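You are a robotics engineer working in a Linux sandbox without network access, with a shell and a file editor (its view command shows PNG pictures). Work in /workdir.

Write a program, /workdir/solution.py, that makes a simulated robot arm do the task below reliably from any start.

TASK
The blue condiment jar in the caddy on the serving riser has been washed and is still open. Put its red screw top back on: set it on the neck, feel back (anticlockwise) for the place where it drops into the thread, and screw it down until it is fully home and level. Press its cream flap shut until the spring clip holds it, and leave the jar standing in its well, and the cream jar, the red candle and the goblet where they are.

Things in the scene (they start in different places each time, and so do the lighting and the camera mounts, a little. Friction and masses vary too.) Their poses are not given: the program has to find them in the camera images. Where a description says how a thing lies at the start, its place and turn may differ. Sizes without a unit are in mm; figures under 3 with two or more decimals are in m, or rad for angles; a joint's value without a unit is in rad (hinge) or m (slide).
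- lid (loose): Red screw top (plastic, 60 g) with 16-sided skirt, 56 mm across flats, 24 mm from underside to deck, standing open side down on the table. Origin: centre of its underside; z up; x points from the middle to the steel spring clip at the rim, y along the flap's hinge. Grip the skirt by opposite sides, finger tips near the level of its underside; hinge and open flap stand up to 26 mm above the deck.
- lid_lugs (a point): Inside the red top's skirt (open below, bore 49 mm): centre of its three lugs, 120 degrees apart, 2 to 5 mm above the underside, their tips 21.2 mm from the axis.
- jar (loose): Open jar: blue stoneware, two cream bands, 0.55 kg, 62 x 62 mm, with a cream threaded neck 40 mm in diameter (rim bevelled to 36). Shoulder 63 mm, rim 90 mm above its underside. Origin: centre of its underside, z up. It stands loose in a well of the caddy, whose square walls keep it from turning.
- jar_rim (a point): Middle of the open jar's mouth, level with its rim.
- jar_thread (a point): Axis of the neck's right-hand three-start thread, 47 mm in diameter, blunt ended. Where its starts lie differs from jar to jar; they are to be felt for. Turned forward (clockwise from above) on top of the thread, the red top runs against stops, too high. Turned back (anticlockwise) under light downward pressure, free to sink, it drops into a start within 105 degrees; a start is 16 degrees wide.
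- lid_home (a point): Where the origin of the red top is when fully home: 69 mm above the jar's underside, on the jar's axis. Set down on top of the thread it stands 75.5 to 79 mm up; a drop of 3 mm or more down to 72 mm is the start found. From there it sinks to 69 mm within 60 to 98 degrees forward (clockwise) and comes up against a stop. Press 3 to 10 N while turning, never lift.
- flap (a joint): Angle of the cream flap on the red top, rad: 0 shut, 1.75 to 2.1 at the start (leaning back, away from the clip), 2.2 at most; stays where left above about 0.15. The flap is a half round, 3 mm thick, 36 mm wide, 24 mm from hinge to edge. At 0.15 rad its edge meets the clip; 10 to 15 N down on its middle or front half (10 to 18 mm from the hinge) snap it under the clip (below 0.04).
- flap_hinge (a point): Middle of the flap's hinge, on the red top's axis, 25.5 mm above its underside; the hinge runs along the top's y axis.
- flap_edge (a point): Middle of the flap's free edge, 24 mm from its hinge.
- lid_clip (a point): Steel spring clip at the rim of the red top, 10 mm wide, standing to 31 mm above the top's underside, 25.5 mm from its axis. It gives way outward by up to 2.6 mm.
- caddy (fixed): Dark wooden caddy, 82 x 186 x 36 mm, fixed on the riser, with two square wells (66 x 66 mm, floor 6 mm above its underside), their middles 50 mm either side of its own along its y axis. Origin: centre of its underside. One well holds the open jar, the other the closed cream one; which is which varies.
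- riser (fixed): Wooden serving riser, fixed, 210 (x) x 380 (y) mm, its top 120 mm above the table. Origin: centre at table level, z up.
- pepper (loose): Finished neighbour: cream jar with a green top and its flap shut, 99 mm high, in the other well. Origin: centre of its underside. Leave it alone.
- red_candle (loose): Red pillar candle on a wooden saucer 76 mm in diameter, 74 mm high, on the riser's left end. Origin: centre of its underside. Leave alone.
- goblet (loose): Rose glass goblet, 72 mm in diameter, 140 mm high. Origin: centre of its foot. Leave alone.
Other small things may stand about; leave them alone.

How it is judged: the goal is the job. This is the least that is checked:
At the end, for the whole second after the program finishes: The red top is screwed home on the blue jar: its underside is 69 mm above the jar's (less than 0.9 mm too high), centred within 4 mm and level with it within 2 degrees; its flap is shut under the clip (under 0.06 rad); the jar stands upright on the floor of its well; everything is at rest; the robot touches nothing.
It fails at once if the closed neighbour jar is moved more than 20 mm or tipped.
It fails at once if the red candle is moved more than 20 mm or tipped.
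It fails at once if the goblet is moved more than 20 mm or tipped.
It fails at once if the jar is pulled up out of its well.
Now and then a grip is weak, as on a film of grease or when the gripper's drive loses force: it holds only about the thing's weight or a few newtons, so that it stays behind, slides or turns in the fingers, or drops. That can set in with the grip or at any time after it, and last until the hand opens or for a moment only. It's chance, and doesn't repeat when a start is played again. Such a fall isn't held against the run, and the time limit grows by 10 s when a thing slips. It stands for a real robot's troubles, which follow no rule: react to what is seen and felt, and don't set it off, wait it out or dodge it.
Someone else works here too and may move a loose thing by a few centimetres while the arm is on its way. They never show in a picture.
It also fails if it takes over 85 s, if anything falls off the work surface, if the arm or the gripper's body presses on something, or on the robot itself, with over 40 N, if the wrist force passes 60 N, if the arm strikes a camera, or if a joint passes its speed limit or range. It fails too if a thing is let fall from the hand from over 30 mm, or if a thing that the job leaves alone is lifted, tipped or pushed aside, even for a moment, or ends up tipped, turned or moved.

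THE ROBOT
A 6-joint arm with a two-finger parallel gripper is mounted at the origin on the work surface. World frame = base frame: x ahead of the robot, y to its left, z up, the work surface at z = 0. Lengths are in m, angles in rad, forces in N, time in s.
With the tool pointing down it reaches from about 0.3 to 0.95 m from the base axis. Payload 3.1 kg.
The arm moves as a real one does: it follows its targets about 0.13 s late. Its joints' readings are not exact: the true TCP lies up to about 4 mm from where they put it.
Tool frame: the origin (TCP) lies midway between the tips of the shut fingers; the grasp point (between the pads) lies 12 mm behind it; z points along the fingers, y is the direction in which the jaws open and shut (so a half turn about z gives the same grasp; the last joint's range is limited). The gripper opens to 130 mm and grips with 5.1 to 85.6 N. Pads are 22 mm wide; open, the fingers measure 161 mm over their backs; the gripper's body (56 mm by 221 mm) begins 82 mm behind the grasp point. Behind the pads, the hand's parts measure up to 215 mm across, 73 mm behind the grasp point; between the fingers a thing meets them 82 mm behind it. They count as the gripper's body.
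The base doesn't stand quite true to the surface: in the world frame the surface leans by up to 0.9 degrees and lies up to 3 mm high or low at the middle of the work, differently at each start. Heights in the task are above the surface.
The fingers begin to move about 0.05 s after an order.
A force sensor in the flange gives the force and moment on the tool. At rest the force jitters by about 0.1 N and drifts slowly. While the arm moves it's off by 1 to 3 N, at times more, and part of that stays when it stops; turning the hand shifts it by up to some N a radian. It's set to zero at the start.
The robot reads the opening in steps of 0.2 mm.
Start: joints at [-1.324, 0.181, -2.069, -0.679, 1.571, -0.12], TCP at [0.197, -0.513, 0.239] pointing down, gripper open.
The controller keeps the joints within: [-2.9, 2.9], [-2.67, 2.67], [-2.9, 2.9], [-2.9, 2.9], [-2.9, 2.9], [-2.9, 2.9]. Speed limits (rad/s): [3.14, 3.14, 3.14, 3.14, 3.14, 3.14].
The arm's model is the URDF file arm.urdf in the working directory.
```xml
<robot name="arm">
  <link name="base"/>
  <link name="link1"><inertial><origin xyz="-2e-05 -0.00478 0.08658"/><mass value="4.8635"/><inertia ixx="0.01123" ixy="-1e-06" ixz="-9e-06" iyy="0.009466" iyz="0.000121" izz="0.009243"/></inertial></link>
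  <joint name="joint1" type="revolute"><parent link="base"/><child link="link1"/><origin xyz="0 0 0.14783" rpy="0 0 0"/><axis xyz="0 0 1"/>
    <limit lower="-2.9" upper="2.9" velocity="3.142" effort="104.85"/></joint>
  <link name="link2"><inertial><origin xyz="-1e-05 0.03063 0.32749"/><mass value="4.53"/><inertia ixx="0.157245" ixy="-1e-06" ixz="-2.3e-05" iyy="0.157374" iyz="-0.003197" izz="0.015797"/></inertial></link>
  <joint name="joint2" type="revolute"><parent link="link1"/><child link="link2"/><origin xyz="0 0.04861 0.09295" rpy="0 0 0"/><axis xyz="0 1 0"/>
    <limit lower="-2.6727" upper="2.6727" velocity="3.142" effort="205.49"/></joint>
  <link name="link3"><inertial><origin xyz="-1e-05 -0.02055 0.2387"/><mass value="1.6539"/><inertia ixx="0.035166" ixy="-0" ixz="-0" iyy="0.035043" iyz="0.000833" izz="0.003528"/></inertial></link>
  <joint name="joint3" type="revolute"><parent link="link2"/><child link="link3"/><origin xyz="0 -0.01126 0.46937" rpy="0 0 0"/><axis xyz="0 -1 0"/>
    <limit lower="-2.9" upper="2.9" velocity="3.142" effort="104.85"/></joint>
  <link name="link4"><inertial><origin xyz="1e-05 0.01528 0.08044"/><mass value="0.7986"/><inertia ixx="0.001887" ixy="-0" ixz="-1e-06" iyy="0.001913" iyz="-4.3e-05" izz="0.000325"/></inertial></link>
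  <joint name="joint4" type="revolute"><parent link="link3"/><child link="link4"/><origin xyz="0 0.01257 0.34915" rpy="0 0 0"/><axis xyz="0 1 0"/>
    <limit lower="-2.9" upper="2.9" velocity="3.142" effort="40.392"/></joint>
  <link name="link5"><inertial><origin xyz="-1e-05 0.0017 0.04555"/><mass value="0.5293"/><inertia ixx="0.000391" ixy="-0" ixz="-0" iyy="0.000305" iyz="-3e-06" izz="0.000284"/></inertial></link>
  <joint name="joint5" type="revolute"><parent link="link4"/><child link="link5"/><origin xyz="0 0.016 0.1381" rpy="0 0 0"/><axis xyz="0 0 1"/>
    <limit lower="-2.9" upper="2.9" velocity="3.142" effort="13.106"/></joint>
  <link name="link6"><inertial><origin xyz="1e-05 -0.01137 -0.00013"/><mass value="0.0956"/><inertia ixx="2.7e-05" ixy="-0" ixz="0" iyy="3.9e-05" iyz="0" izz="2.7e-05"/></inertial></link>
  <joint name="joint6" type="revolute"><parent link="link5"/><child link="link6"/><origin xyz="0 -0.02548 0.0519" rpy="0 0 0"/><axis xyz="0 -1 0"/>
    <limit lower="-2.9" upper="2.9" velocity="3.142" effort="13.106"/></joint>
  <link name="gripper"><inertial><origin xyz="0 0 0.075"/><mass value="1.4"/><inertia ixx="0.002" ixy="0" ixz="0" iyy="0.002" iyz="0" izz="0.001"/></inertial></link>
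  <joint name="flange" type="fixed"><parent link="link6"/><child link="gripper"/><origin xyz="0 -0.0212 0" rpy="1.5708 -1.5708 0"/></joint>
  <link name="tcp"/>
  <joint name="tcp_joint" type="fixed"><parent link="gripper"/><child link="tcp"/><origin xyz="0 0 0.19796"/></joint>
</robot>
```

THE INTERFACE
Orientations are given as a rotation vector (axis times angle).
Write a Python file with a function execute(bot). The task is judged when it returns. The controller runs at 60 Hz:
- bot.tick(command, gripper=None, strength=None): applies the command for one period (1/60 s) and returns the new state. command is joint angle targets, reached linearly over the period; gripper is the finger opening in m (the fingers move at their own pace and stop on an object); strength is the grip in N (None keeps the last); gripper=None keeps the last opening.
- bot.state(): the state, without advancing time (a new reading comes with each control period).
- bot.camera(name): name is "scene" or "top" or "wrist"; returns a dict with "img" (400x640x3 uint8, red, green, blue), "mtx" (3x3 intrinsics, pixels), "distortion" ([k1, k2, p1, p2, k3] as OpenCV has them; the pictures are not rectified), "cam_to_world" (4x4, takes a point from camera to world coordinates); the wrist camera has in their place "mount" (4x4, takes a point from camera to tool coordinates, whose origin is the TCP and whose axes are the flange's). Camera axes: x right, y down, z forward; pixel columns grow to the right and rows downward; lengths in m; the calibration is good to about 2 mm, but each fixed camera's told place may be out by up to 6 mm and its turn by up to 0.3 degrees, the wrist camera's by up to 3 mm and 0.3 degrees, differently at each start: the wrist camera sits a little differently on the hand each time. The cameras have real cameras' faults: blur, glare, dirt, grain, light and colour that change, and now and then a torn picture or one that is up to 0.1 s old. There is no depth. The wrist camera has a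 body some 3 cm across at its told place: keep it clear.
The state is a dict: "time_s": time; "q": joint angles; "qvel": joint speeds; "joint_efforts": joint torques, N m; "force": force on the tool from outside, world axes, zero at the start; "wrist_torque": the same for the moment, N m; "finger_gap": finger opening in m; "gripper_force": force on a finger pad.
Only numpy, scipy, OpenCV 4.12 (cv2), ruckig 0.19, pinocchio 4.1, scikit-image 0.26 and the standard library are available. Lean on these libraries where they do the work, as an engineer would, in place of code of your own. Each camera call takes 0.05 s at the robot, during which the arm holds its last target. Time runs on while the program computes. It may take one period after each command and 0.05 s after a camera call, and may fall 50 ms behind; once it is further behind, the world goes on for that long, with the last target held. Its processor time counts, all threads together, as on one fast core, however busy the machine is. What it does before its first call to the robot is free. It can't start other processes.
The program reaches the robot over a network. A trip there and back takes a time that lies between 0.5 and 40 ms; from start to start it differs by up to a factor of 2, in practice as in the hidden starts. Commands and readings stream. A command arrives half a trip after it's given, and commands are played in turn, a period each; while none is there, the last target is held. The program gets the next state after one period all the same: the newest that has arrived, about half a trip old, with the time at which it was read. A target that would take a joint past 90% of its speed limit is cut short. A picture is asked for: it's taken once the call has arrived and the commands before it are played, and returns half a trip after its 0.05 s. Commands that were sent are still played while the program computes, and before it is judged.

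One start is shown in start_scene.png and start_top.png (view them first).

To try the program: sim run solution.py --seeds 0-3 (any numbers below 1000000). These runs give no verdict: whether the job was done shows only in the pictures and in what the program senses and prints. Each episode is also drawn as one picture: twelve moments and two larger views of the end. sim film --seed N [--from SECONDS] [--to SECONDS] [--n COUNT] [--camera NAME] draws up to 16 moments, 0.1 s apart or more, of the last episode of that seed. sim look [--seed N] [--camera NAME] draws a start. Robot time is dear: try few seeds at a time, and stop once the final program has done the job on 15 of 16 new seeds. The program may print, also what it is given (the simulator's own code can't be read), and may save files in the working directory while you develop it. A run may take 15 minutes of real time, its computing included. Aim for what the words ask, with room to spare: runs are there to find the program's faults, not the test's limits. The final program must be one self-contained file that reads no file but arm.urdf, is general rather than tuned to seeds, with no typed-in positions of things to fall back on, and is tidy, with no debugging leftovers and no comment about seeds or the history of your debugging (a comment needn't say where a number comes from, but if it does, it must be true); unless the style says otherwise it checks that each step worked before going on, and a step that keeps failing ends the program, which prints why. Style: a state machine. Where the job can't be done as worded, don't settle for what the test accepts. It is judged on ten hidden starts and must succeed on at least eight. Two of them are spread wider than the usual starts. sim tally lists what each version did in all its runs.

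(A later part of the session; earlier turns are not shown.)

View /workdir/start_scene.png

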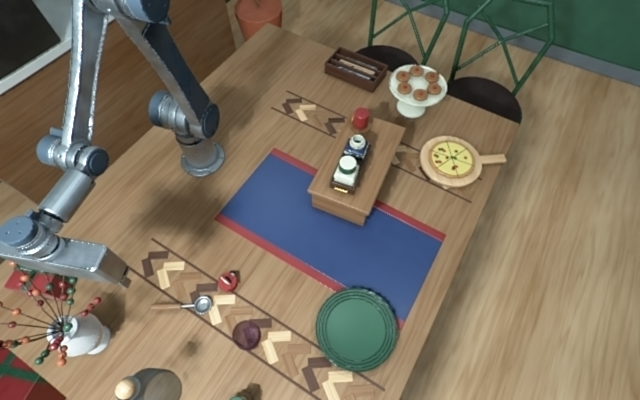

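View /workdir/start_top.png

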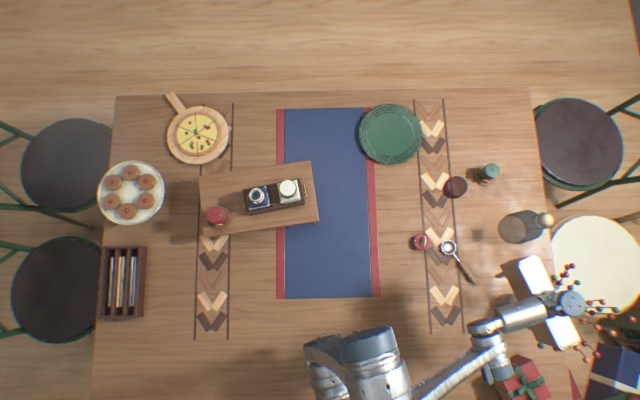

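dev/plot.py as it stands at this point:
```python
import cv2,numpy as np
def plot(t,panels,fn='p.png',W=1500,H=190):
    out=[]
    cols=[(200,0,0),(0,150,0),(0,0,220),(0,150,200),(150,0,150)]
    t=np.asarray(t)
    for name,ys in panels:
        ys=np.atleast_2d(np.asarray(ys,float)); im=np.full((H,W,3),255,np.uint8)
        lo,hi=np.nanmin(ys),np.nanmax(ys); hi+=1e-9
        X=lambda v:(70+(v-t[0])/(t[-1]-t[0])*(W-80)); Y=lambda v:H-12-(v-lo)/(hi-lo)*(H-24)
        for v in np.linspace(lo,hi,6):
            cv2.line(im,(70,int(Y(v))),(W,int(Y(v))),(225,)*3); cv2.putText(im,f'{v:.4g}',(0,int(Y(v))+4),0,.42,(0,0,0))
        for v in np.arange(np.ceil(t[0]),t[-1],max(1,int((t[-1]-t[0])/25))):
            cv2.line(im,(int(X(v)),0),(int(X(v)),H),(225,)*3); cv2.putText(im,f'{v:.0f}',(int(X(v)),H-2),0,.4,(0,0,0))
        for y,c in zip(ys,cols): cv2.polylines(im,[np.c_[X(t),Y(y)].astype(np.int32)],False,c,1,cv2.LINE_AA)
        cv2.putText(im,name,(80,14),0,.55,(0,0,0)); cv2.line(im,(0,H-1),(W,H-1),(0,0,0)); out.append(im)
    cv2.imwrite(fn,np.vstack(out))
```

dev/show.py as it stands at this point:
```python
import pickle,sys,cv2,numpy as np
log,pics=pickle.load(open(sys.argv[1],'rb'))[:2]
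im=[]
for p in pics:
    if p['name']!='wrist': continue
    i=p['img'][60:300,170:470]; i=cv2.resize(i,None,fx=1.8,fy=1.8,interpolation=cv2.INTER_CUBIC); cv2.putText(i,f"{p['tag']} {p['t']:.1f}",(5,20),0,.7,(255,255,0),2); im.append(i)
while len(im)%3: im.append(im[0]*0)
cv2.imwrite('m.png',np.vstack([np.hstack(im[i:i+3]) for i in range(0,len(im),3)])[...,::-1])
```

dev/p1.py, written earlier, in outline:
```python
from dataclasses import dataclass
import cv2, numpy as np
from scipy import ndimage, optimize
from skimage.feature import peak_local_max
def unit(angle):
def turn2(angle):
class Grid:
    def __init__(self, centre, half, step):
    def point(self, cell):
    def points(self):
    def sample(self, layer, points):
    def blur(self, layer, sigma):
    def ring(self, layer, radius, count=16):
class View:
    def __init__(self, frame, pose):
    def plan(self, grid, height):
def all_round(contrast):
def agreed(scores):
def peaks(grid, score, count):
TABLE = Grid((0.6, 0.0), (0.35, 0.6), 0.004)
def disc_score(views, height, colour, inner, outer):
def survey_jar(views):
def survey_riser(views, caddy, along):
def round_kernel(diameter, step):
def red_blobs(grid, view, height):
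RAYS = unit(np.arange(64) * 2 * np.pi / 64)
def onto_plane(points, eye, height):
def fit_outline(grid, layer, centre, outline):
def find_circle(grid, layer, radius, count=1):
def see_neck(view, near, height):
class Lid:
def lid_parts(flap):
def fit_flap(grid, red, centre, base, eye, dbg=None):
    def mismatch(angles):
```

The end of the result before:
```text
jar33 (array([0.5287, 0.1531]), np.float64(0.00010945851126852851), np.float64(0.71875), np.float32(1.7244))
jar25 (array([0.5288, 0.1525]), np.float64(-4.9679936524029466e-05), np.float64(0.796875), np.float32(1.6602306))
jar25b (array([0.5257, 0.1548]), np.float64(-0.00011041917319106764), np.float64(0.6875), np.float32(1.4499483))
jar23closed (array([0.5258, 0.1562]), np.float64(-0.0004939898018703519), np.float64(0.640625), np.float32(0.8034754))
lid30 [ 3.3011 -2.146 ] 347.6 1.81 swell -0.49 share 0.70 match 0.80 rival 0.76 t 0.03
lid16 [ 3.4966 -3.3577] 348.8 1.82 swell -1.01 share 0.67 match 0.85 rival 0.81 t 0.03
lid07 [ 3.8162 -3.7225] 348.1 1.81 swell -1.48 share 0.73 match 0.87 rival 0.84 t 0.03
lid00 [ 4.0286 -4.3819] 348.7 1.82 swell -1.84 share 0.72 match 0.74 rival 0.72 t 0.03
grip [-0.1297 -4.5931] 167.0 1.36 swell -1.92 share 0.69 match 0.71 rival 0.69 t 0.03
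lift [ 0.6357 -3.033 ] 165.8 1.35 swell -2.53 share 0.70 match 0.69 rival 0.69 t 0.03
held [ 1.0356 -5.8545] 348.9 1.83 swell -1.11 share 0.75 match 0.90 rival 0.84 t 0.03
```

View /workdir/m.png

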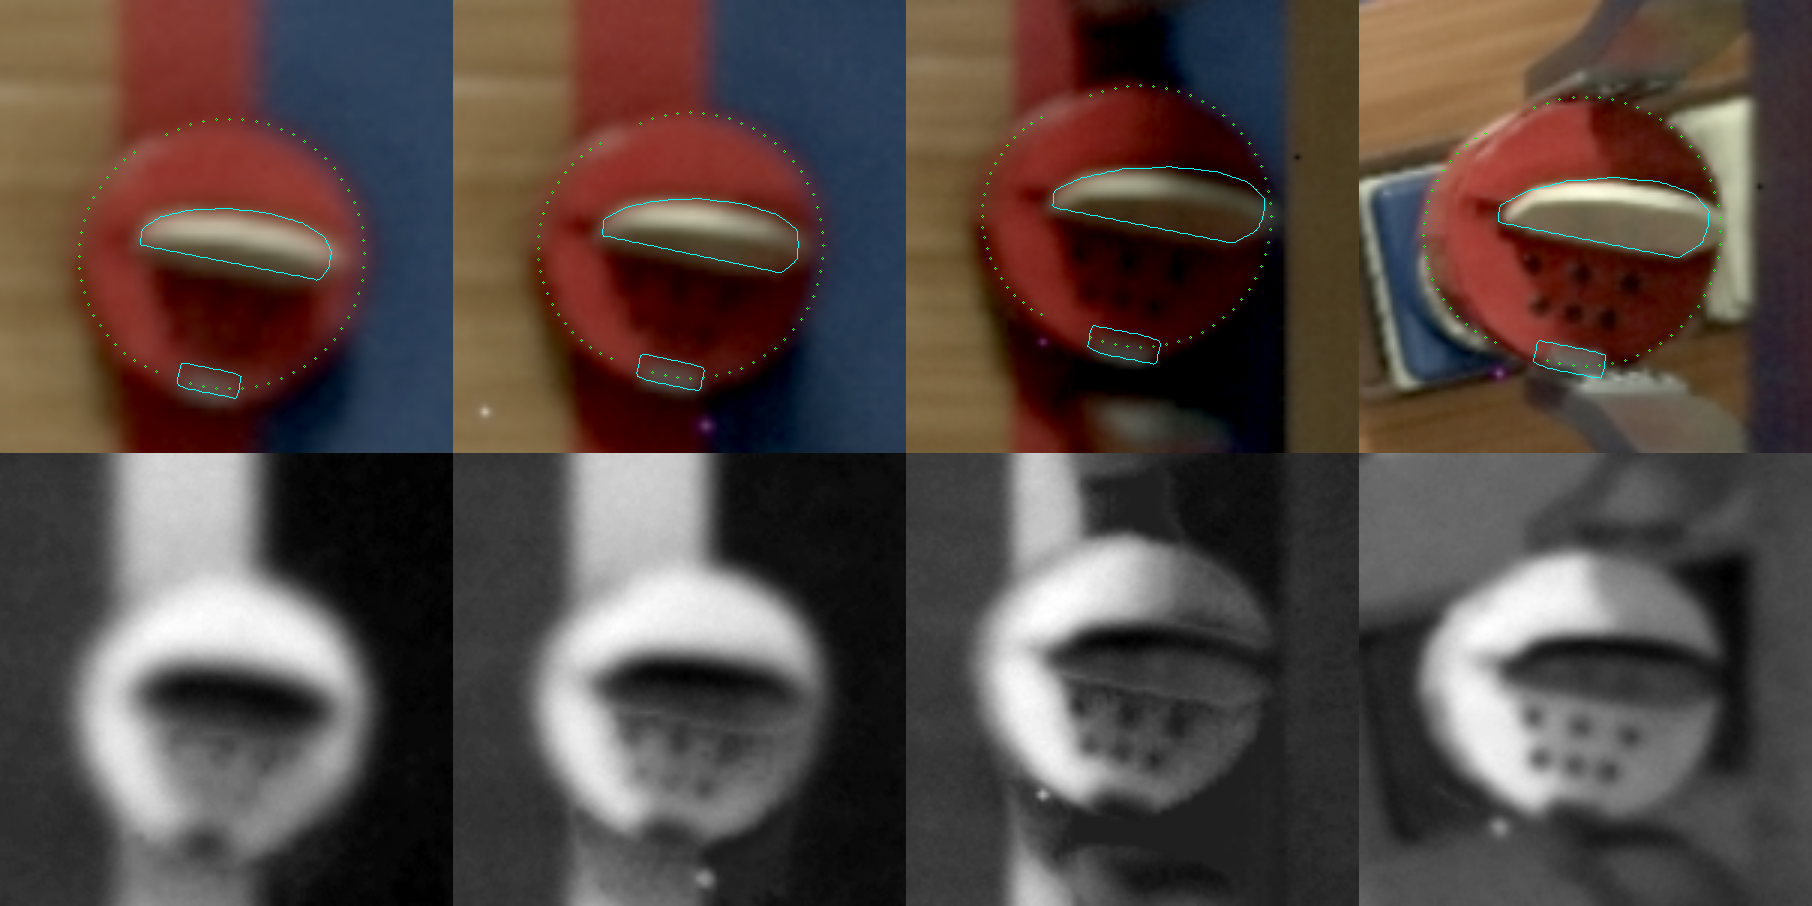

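```bash
cd /workdir; cat > dev/e2_tail.py <<'E'

def mean_f(a,n=8): return np.mean([np.r_[l['force'],l['wrist_torque']] for l in a.log[-n:]],axis=0)
def execute(bot):
    np.set_printoptions(precision=4,suppress=True)
    a=Arm(bot)
    try: run(a)
    finally: a.save('e2_%d'%(time.time()*100%1e6)); print('saved')
def run(a):
    V=[View(c,c['cam_to_world']) for c in (a.snap('top','top'),a.snap('scene','scene'))]
    jar,_,along=survey_jar(V)[0]
    rc,rh=survey_riser(V,jar+.05*unit(along),along)
    free=(np.abs((TABLE.points()-rc)@turn2(rh))-RISER_HALF).max(-1)>0
    lid=peaks(TABLE,agreed([red_blobs(TABLE,v,.02) for v in V])*free,3)[0][0]
    shift=np.zeros(3)
    def look(tag):
        a.wait(.35); c=a.snap(tag); M=np.array(c['mount']); M[:3,3]+=shift; return View(c,c['T']@M),c['T']
    def over(p,z,yaw): return [*(p-down(yaw)[:2,:2]@(.0754,-.0053)),z,yaw]
    a.move([*a.x[:2],.33,a.x[3]],gripper=.078)
    a.move(over(jar,.33,-np.pi/2)); rays=[]
    for yaw,top in((-np.pi/2,1),(np.pi/2,1),(0,0)):
        a.move(over(jar,.245,yaw) if top else [*jar,.235,yaw]); v,T=look('jar'); r=see_neck(v,jar,.204); print(r); rays.append((v.pose[:3,3],r[0],T))
        if len(rays)<3: jar=np.mean([x[1] for x in rays],axis=0)
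    a.move([*jar,.228,0],gripper=.024); a.tag='rim'; a.touch(.2,v=.008,f=3); a.step(a.x+[0,0,.001,0]); a.wait(.1); rim=a.log[-1]['T'][2,3]; print('rim',rim)
    A=[];b=[]
    for o,p,T in rays:
        s=(p-o[:2])/(.204-o[2]); R=T[:3,:3]
        A.append(np.c_[np.eye(2),-R[:2]+np.outer(s,R[2])]); b.append(o[:2]+s*(rim-.012-o[2]))
    sol=np.linalg.lstsq(np.vstack(A),np.concatenate(b),rcond=None)[0]; jar=sol[:2]; shift=sol[2:]; print('jar',jar,'shift',shift*1e3)
    a.tag='';a.move([*jar,.255,0]); a.move(over(lid+(.12,0),.245,np.pi/2),gripper=.078); look('stereoA')
    a.move(over(lid,.245,np.pi/2)); v,T=look('stereoB'); L=see_lid(v,lid,rim-.216,.06); print(L)
    ys=L.heading+np.radians(11.25+22.5*np.arange(-16,16)); yaw=ys[np.abs(ys-(rh-np.pi/2)).argmin()]
    a.move([*L.centre,.245,yaw]); a.move([*L.centre,.06,yaw]); v,T=look('lid06'); print(see_lid(v,L.centre,rim-.216))
    a.move([*L.centre,rim-.216+.011,yaw]); a.tag='table'; a.touch(-.02,v=.008,f=3); a.step(a.x+[0,0,.001,0]); a.wait(.1); tab=a.log[-1]['T'][2,3]; print('table',tab)
    a.move([*L.centre,tab+.003,yaw]); v,T=look('lid00'); L2=see_lid(v,L.centre,tab); print(L2)
    a.tag='grip'; a.wait(.5,gripper=.04,strength=45); print('gap',a.st['finger_gap'])
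    a.move([*L.centre,.26,yaw]); v,T=look('held'); H=see_lid(v,T[:2,3],T[2,3]-.003); print('held',(H.centre-T[:2,3])@down(yaw)[:2,:2]*1e3,np.degrees(H.heading-yaw),H)
    y0=np.arctan2(jar[1],jar[0])-.25
    a.move([*jar,.26,y0]); a.move([*jar,rim+.008,y0]); v,T=look('held2'); H=see_lid(v,T[:2,3],T[2,3]-.003); print('held',(H.centre-T[:2,3])@down(y0)[:2,:2]*1e3,np.degrees(H.heading-y0),H)
    h=lambda:(a.log[-1]['T'][2,3]-.003-rim+.09)*1e3
    f0=mean_f(a); a.tag='set'
    while a.st['force'][2]-f0[2]<3 and h()>66: a.step(a.x-[0,0,(.01 if h()>81 else .004)*DT,0])
    a.step(a.x+[0,0,.0003,0]); print('contact',h())
    def press(rate,slope):
        f=mean_f(a,2)[2]-f0[2]
        w=rate*np.clip((f-1.5)/2,0,1)
        vz=.00015*(f-6)-.003*np.clip((2-f)/1.5,0,1)+w*slope
        a.step(a.x+[0,0,vz*DT,w*DT]); return f
    for i in range(60): press(0,0)
    a.tag='back'; t0=a.st['time_s']
    while a.x[3]-y0<2.2 and h()>73.2 and a.st['time_s']-t0<12: press(.4,.0019)
    print('drop at',np.degrees(a.x[3]-y0),h())
    for i in range(50): press(0,0)
    print(h()); a.snap('dropped'); a.tag='fwd'; y1=a.x[3]; m0=mean_f(a)[5]; t0=a.st['time_s']
    while y1-a.x[3]<2 and mean_f(a,1)[5]-m0<.5 and a.st['time_s']-t0<10: press(-.4,.0022)
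    print('stop at',np.degrees(y1-a.x[3]),h())
    for i in range(30): press(0,0)
    print(h()); v,T=look('home'); H=see_lid(v,T[:2,3],T[2,3]-.003);print('held',(H.centre-T[:2,3])@down(a.x[3])[:2,:2]*1e3,np.degrees(H.heading-a.x[3]),H)
    a.tag='open'; a.wait(.4,gripper=.072); a.move([*jar,rim+.04,a.x[3]]); v,T=look('after'); L=see_lid(v,jar,rim-.021); print(L)
    yaw=(L.heading+np.pi/2)%np.pi-np.pi/2; u=unit(L.heading); base=rim-.021
    a.move([*(L.centre-.032*u),rim+.04,yaw],gripper=0); a.move([*(L.centre-.032*u),base+.0345,yaw]); a.tag='push'
    a.move([*(L.centre+.006*u),base+.0345,yaw],v=.05); look('pushed'); a.tag='press'
    a.touch(base+.024,v=.004,f=22); a.wait(.3); print('flap',(a.log[-1]['T'][2,3]-base)*1e3)
    a.move(a.x+[0,0,.005,0]); a.tag='probe'; a.touch(base+.024,v=.004,f=3); print('flap',(a.log[-1]['T'][2,3]-base)*1e3)
    a.tag='';a.move(a.x+[0,0,.03,0]); a.move(over(jar,.25,yaw),gripper=.08); look('end')
E
cat dev/p1.py dev/base.py dev/e2_tail.py > dev/e2.py; sim run dev/e2.py --seeds 10
```

```text
seed 10: ran (52.38 s, 0.11 s of it while the program computed)
  peaks (forces smoothed over 0.04 s; joint_speed as a share of its limit): {'wrist_N': 17.58, 'joint_speed': 0.84}
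  printed:
    (array([0.569, 0.018]), np.float64(-0.0002314304310958242), np.float64(0.71875), np.float32(1.5624285))
    (array([0.5667, 0.0164]), np.float64(-0.0001587220323686244), np.float64(0.765625), np.float32(1.4007978))
    (array([0.5681, 0.0187]), np.float64(1.5578060037010996e-05), np.float64(0.78125), np.float32(1.9497395))
    rim 0.21569482099378126
    jar [0.5678 0.0173] shift [ 0.793   1.2317 -2.7297]
    Lid(centre=array([ 0.4997, -0.2812]), heading=np.float64(5.09654707179712), flap=np.float64(1.913150024414062), swell=np.float64(-0.00036242126642521905), share=np.float64(0.78125), match=np.float64(0.8825652599334717))
    Lid(centre=array([ 0.4997, -0.2806]), heading=np.float64(5.103286645143145), flap=np.float64(1.8355499267578124), swell=np.float64(-0.0007833264369766884), share=np.float64(0.875), match=np.float64(0.8679697513580322))
    table -0.0005358651984949947
    Lid(centre=array([ 0.4993, -0.2811]), heading=np.float64(5.117036339967364), flap=np.float64(1.82977294921875), swell=np.float64(-0.0004050206039591231), share=np.float64(0.8125), match=np.float64(0.8646653294563293))
    gap 0.05586
    held [ 0.507  -0.0928] 348.6733136336807 Lid(centre=array([ 0.4996, -0.2812]), heading=np.float64(5.095208642213459), flap=np.float64(1.8440818786621094), swell=np.float64(-0.0007763037939463541), share=np.float64(0.765625), match=np.float64(0.8918509483337402))
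    held [0.2894 0.435 ] 348.59857331043986 Lid(centre=array([0.5683, 0.0167]), heading=np.float64(5.864621931971913), flap=np.float64(1.7928741455078123), swell=np.float64(-0.0006157594328204119), share=np.float64(0.625), match=np.float64(0.8690783977508545))
    contact 78.047544559122
    drop at 107.25797925343603 73.17573050154661
    71.90545350023494
    stop at 97.02085330881917 69.0300037865314
    68.9516281808708
    held [-0.0418  0.4204] 349.22241829861133 Lid(centre=array([0.5681, 0.0168]), heading=np.float64(6.054181634712469), flap=np.float64(1.8013648986816404), swell=np.float64(-0.0004047664707865341), share=np.float64(0.734375), match=np.float64(0.8773671388626099))
    Lid(centre=array([0.5685, 0.0173]), heading=np.float64(6.144082795906317), flap=np.float64(1.8664417266845708), swell=np.float64(-0.000500926898572791), share=np.float64(0.90625), match=np.float64(0.9082354307174683))
    flap 26.720744242147042
    flap 26.77465763834508
    saved
seed 10 drawn, picture: /workdir/pics/film_32_10.png
1 run
```

```bash
cd /workdir; cat > dev/a6.py <<'E'
import pickle,sys,cv2,numpy as np
from plot import plot
log,pics=pickle.load(open(sys.argv[1],'rb'))
def go(tags,fn):
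    i=[k for k,l in enumerate(log) if l['tag'] in tags]; L=log[i[0]:i[-1]]
    g=lambda k:np.array([l[k] for l in L])
    t=g('time_s');T=g('T');c=g('cmd')
    yaw=np.unwrap(np.arctan2(T[:,1,0],T[:,0,0]))
    top=c[:,2].min()+.011
    plot(t,[('Fz',g('force')[:,2]),('Fxy',g('force').T[:2]),('Mxy',g('wrist_torque').T[:2]),('Mz',g('wrist_torque').T[2]),('z',np.minimum([T[:,2,3],c[:,2]],top)*1e3),('yaw',np.degrees([yaw,c[:,3]])),('gap',g('finger_gap')*1e3)],fn)
go(('set','back','fwd'),'p.png'); go(('push','press','probe'),'p2.png')
print([ (l['tag'],l['time_s']) for l,m in zip(log[1:],log) if l['tag']!=m['tag']])
E
f=$(ls -t data/e2_*|head -1); python3 dev/a6.py $f; python3 dev/show.py $f
```

View /workdir/p.png

View /workdir/p2.png

View /workdir/m.png

```text
[('rim', 8.175), ('', 10.3917), ('table', 17.3833), ('grip', 20.0583), ('set', 23.975), ('back', 27.1583), ('fwd', 35.6667), ('open', 40.8167), ('push', 43.125), ('press', 44.4417), ('probe', 48.0417), ('', 49.5583)]
```

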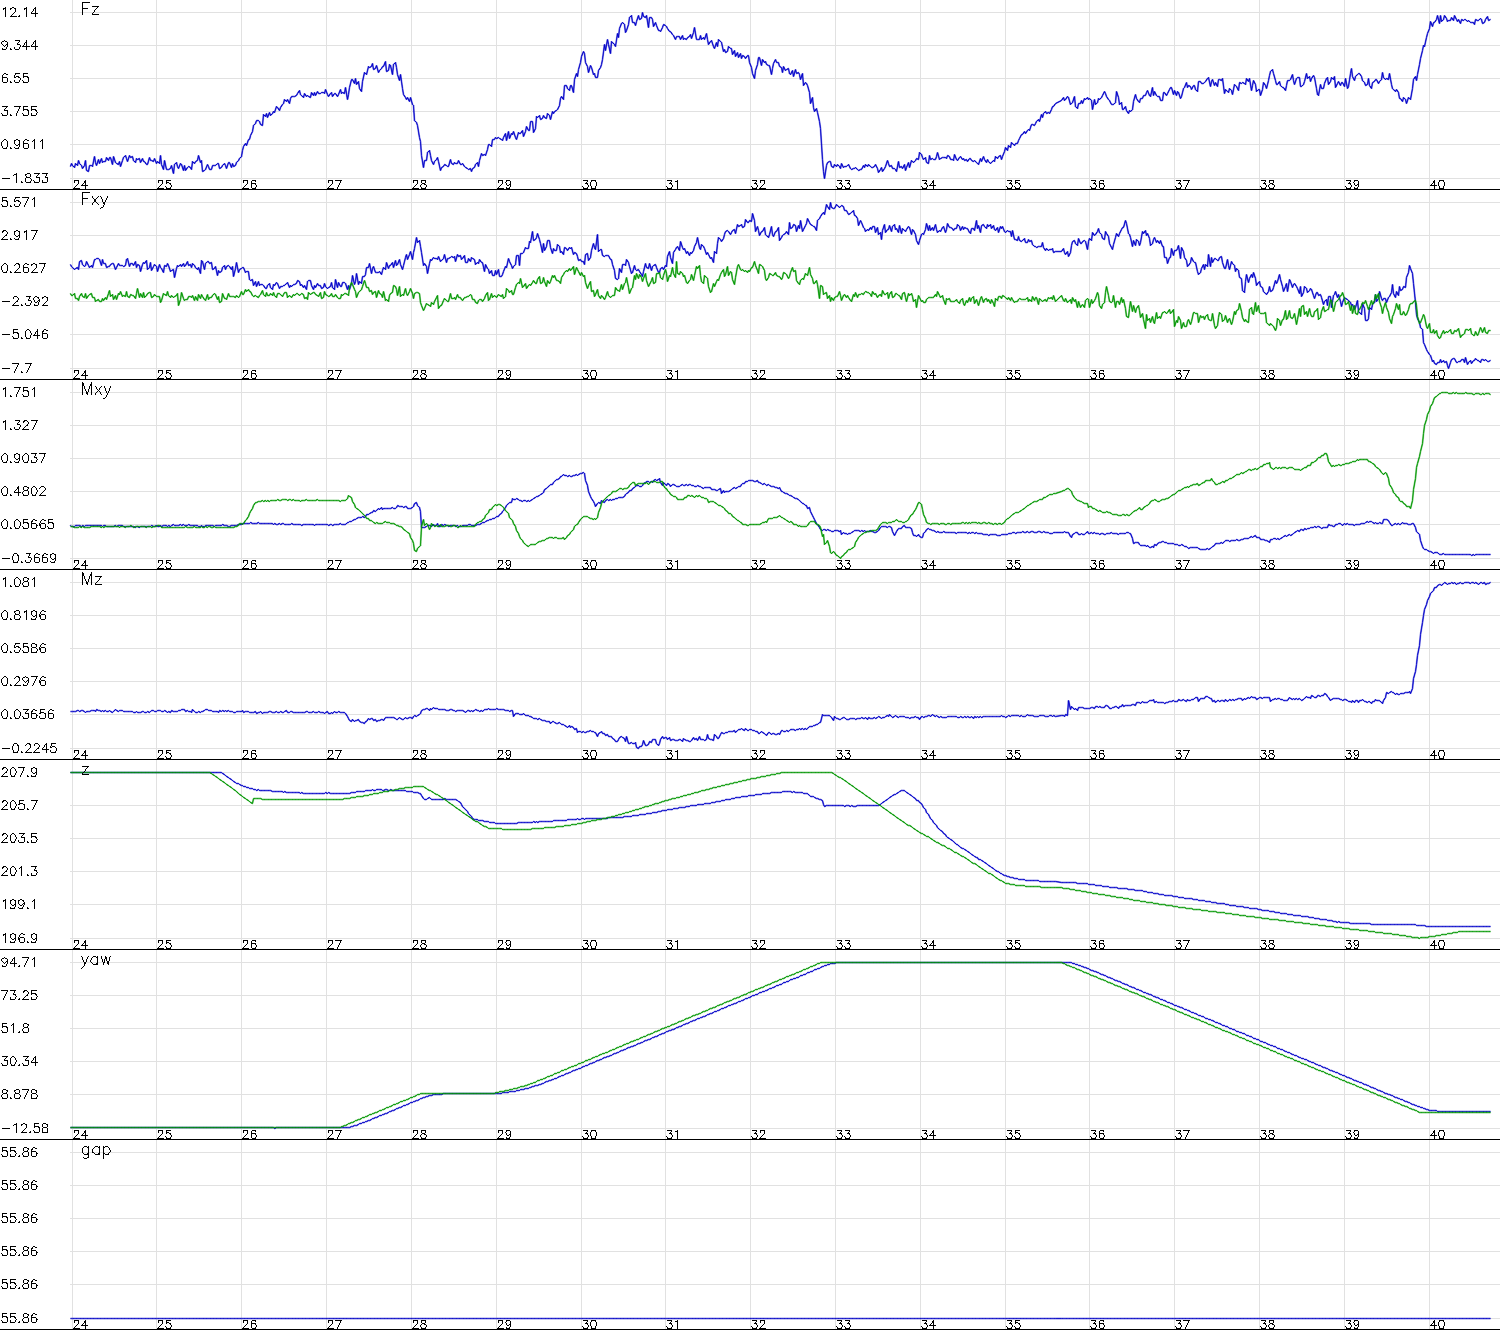

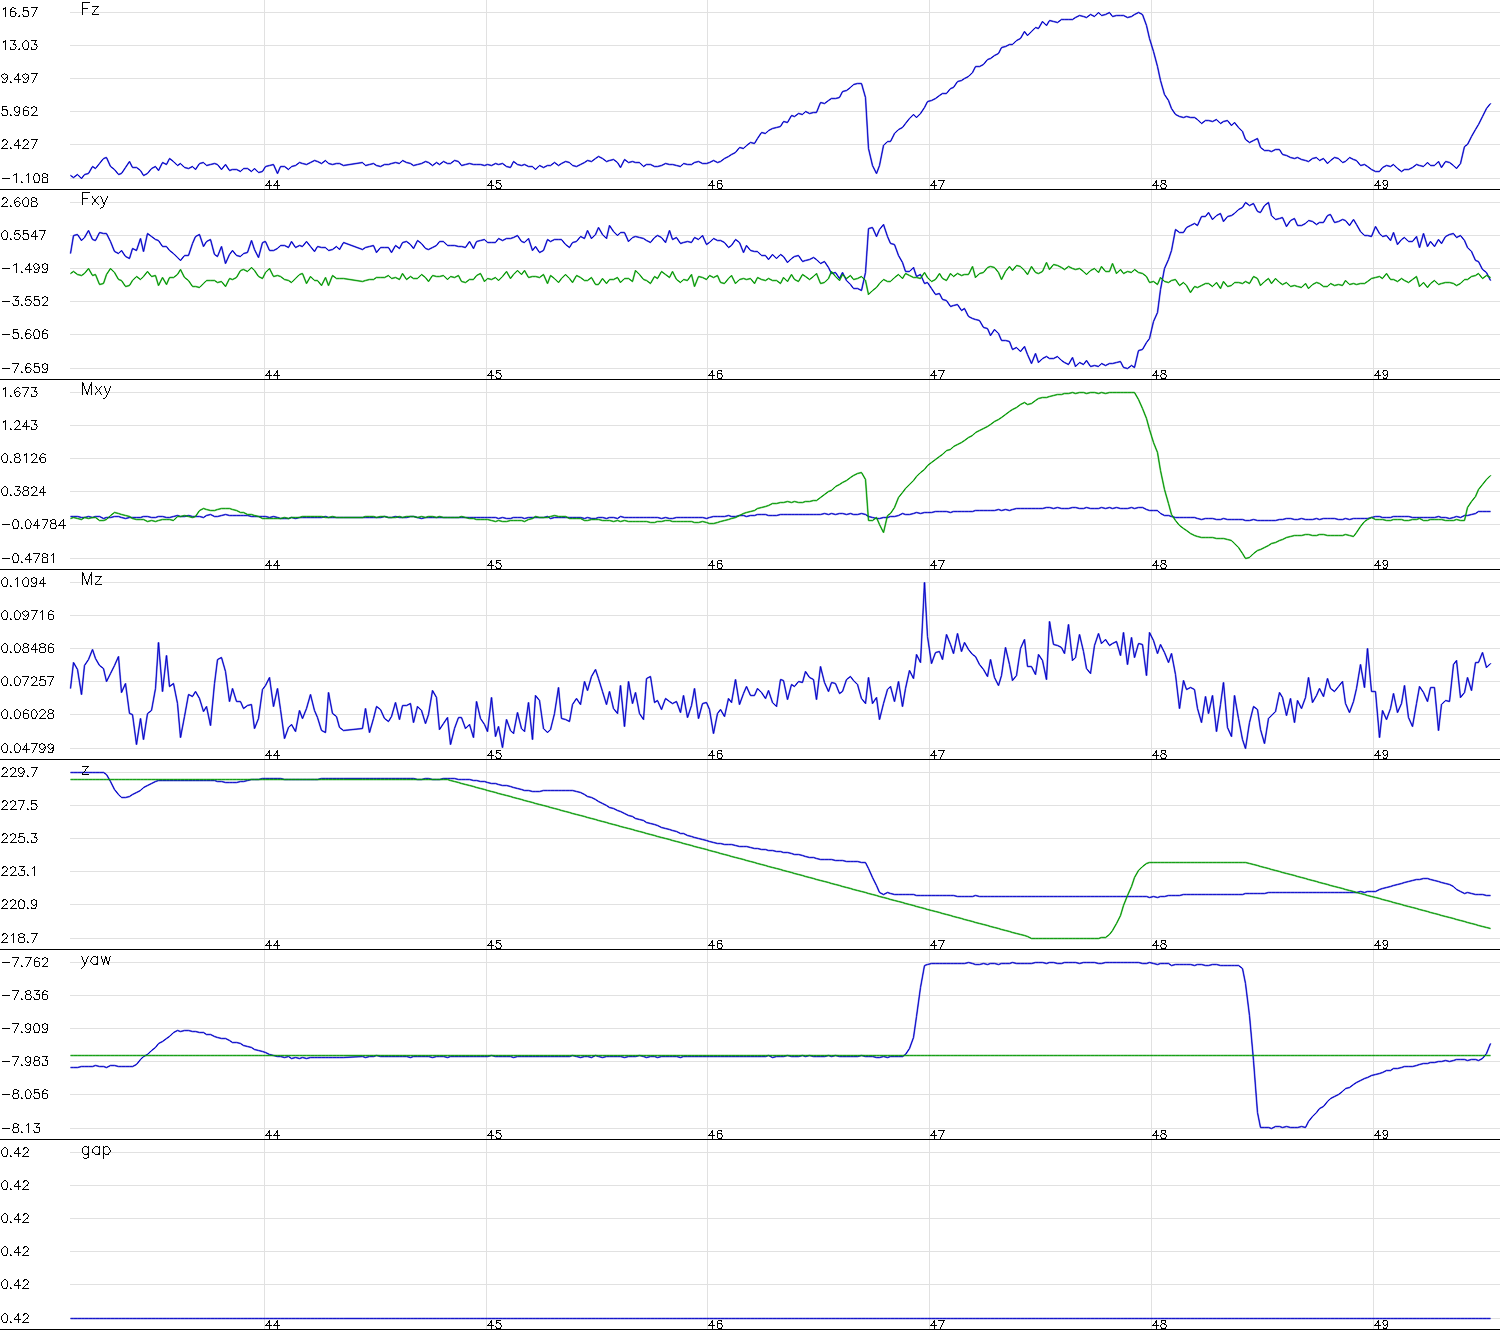

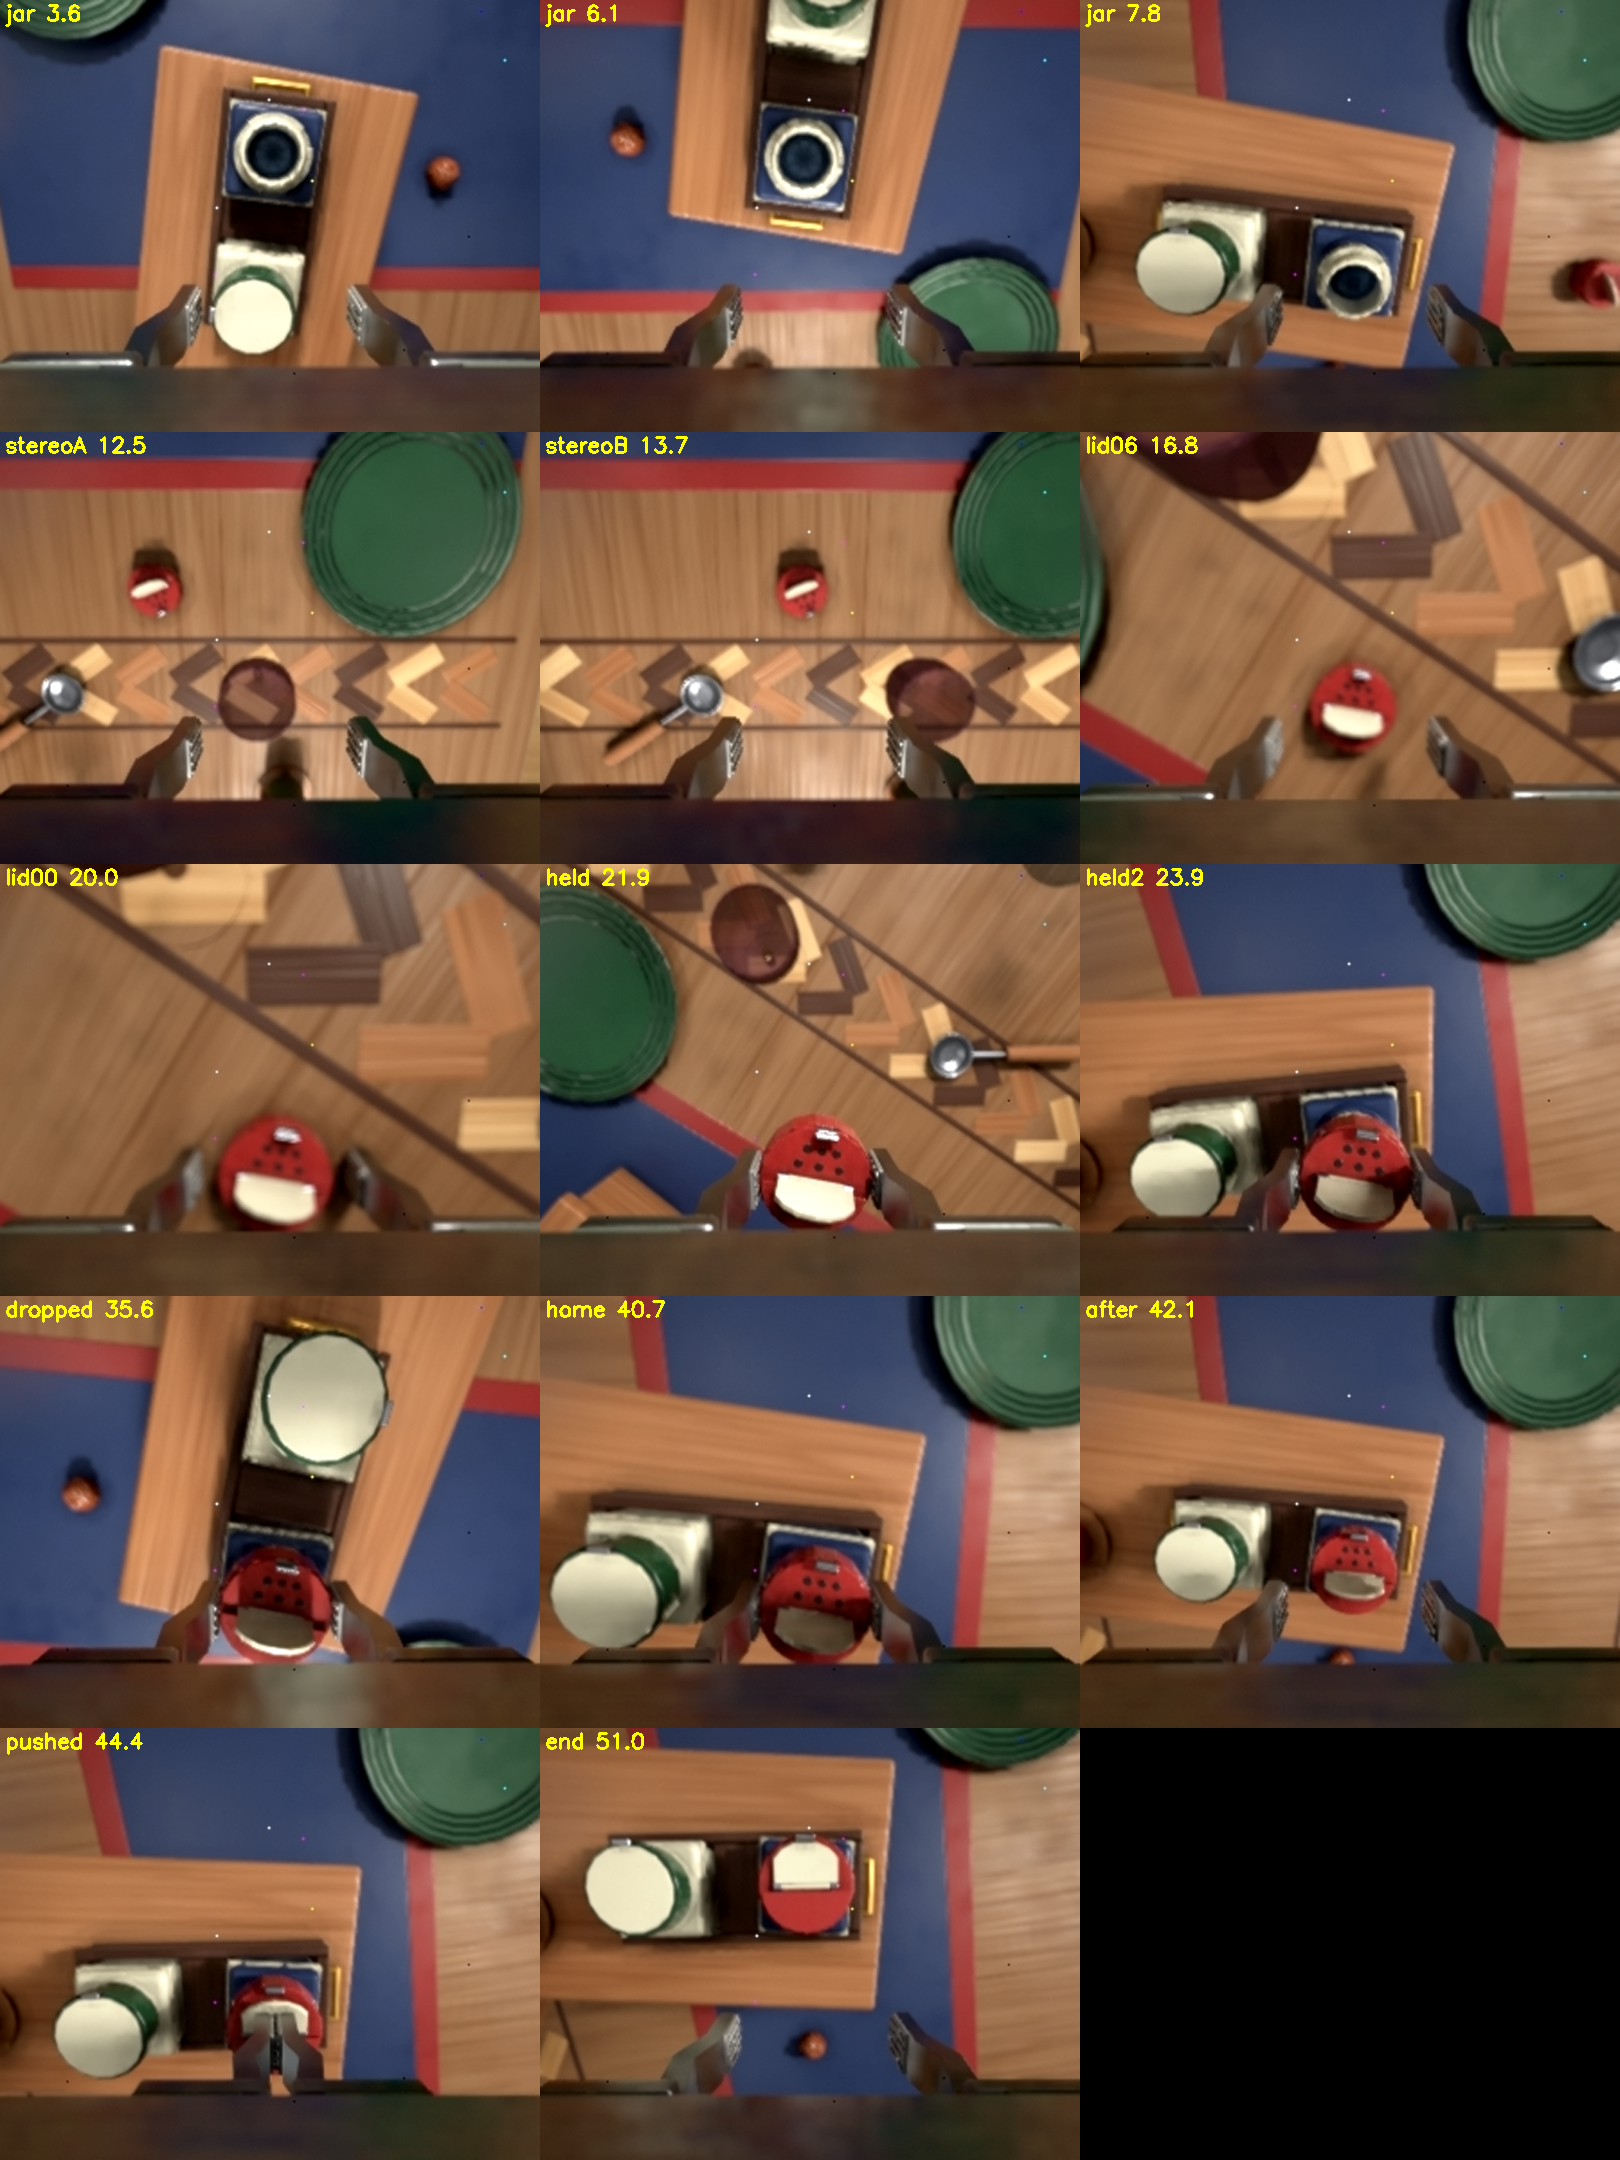

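```bash
cd /workdir; cat > dev/a7.py <<'E'
from p1 import *
import pickle,sys,time
log,pics=pickle.load(open(sys.argv[1],'rb'))
A,B=[View(p,p['T']@p['mount']) for p in pics if p['tag'].startswith('stereo')]
c=B.pose[:2,3]
G=Grid(c,(.4,.2),.002)
t=time.process_time()
a,b=[np.ascontiguousarray(np.clip((v.plan(G,-.015)-2.5)*80,0,255).astype(np.uint8).transpose(1,0,2)) for v in(A,B)]
sg=cv2.StereoSGBM_create(0,48,5,P1=8*3*25,P2=48*3*25,disp12MaxDiff=1,uniquenessRatio=10,speckleWindowSize=40,speckleRange=1)
d=sg.compute(b,a)/16
base=np.linalg.norm(A.pose[:3,3]-B.pose[:3,3]);H=B.pose[2,3]+.015
h=H*d*G.step/(d*G.step+base)-.015
print(time.process_time()-t,np.median(h[d>0]))
col=cv2.applyColorMap(np.clip((h+.015)/.18*255,0,255).astype(np.uint8),cv2.COLORMAP_TURBO); col[d<0]=0
cv2.imwrite('m.png',cv2.resize(np.vstack([a[...,::-1],b[...,::-1],col]),None,fx=2.5,fy=2.5))
for l in log:
    if l['tag']=='table' and 18.6<l['time_s']<19.7 and int(l['time_s']*60)%2==0: print(f"{l['time_s']:.2f} {l['cmd'][2]*1e3:.2f} {l['T'][2,3]*1e3:.2f} {l['force'][2]:.2f}")
E
python3 dev/a7.py data/e2_*.pkl
```

View /workdir/m.png

```text
0.01604146499999992 -0.0008161108583980003
18.67 3.49 4.54 -0.22
18.68 3.36 4.41 -0.23
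18.70 3.23 4.26 -0.35
18.77 2.69 3.76 -0.02
18.78 2.56 3.61 -0.29
18.80 2.43 3.48 -0.56
18.87 1.89 2.94 -0.13
18.88 1.76 2.80 0.05
18.90 1.63 2.66 0.07
18.97 1.09 2.14 -0.15
18.98 0.96 2.01 0.08
19.00 0.83 1.89 0.04
19.07 0.29 1.34 0.51
19.08 0.16 1.20 0.42
19.10 0.03 1.07 -0.03
19.17 -0.51 0.54 -0.12
19.18 -0.64 0.41 -0.16
19.20 -0.77 0.28 -0.32
19.27 -1.31 -0.27 0.79
19.28 -1.44 -0.38 1.38
19.30 -1.57 -0.43 5.20
19.37 -0.57 -0.54 3.62
19.38 -0.57 -0.55 3.06
19.40 -0.57 -0.53 2.13
19.47 -0.36 -0.53 2.79
19.48 -0.09 -0.52 2.81
19.50 0.30 -0.52 2.60
19.57 2.04 -0.50 3.59
19.58 2.29 -0.47 2.52
19.60 2.42 -0.42 0.37
19.67 2.46 -0.02 -0.43
19.68 2.46 0.17 0.21
```

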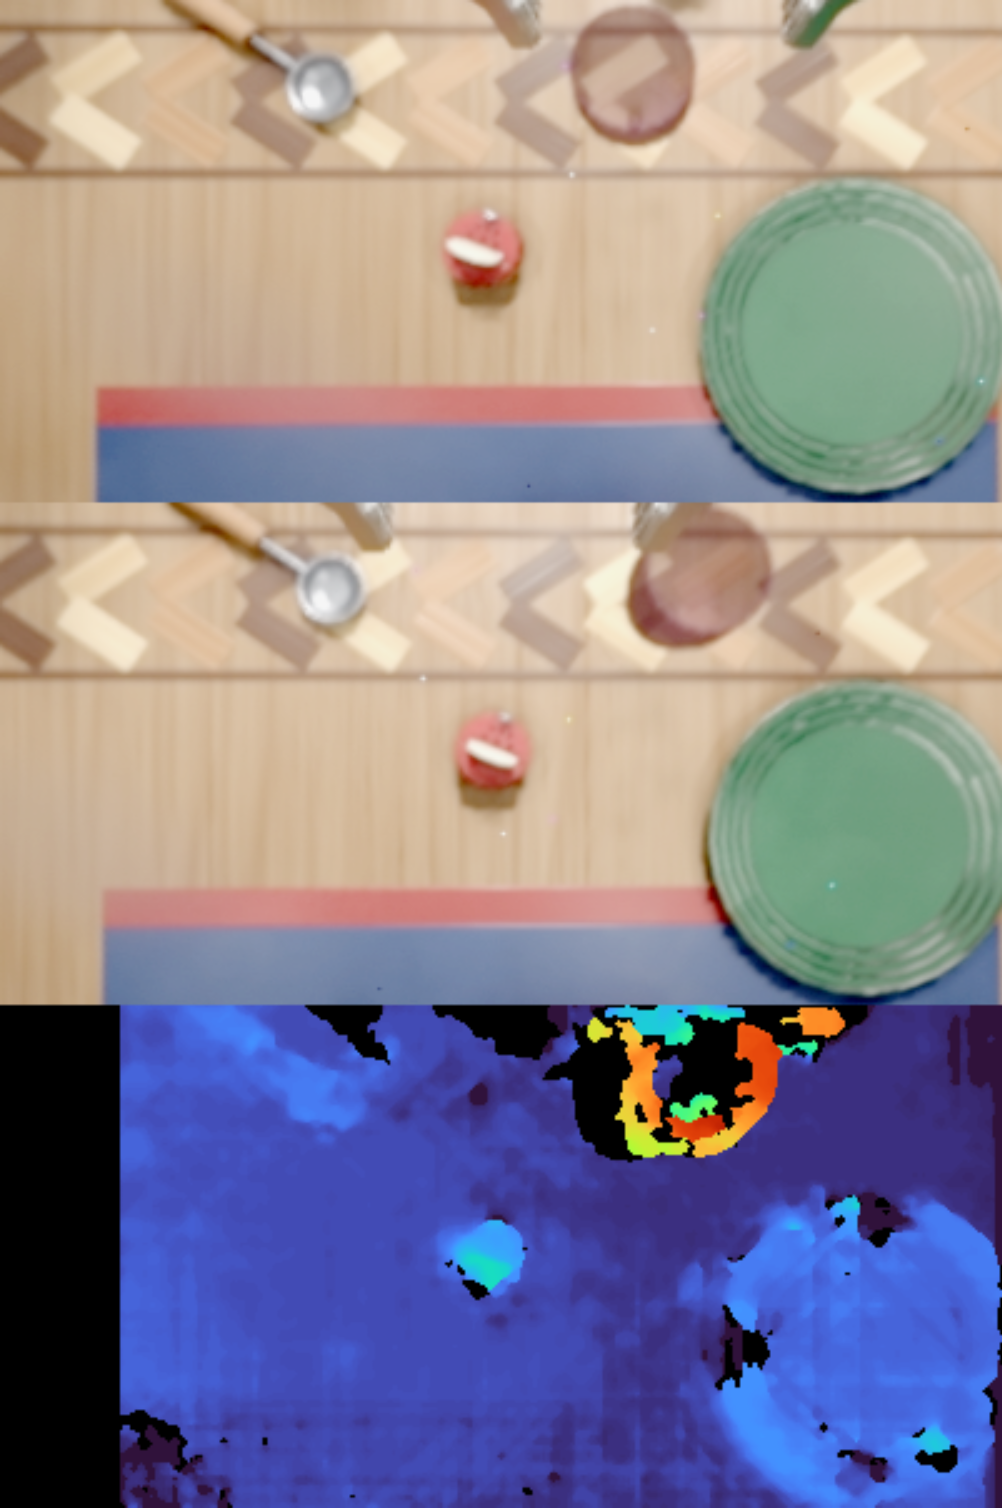

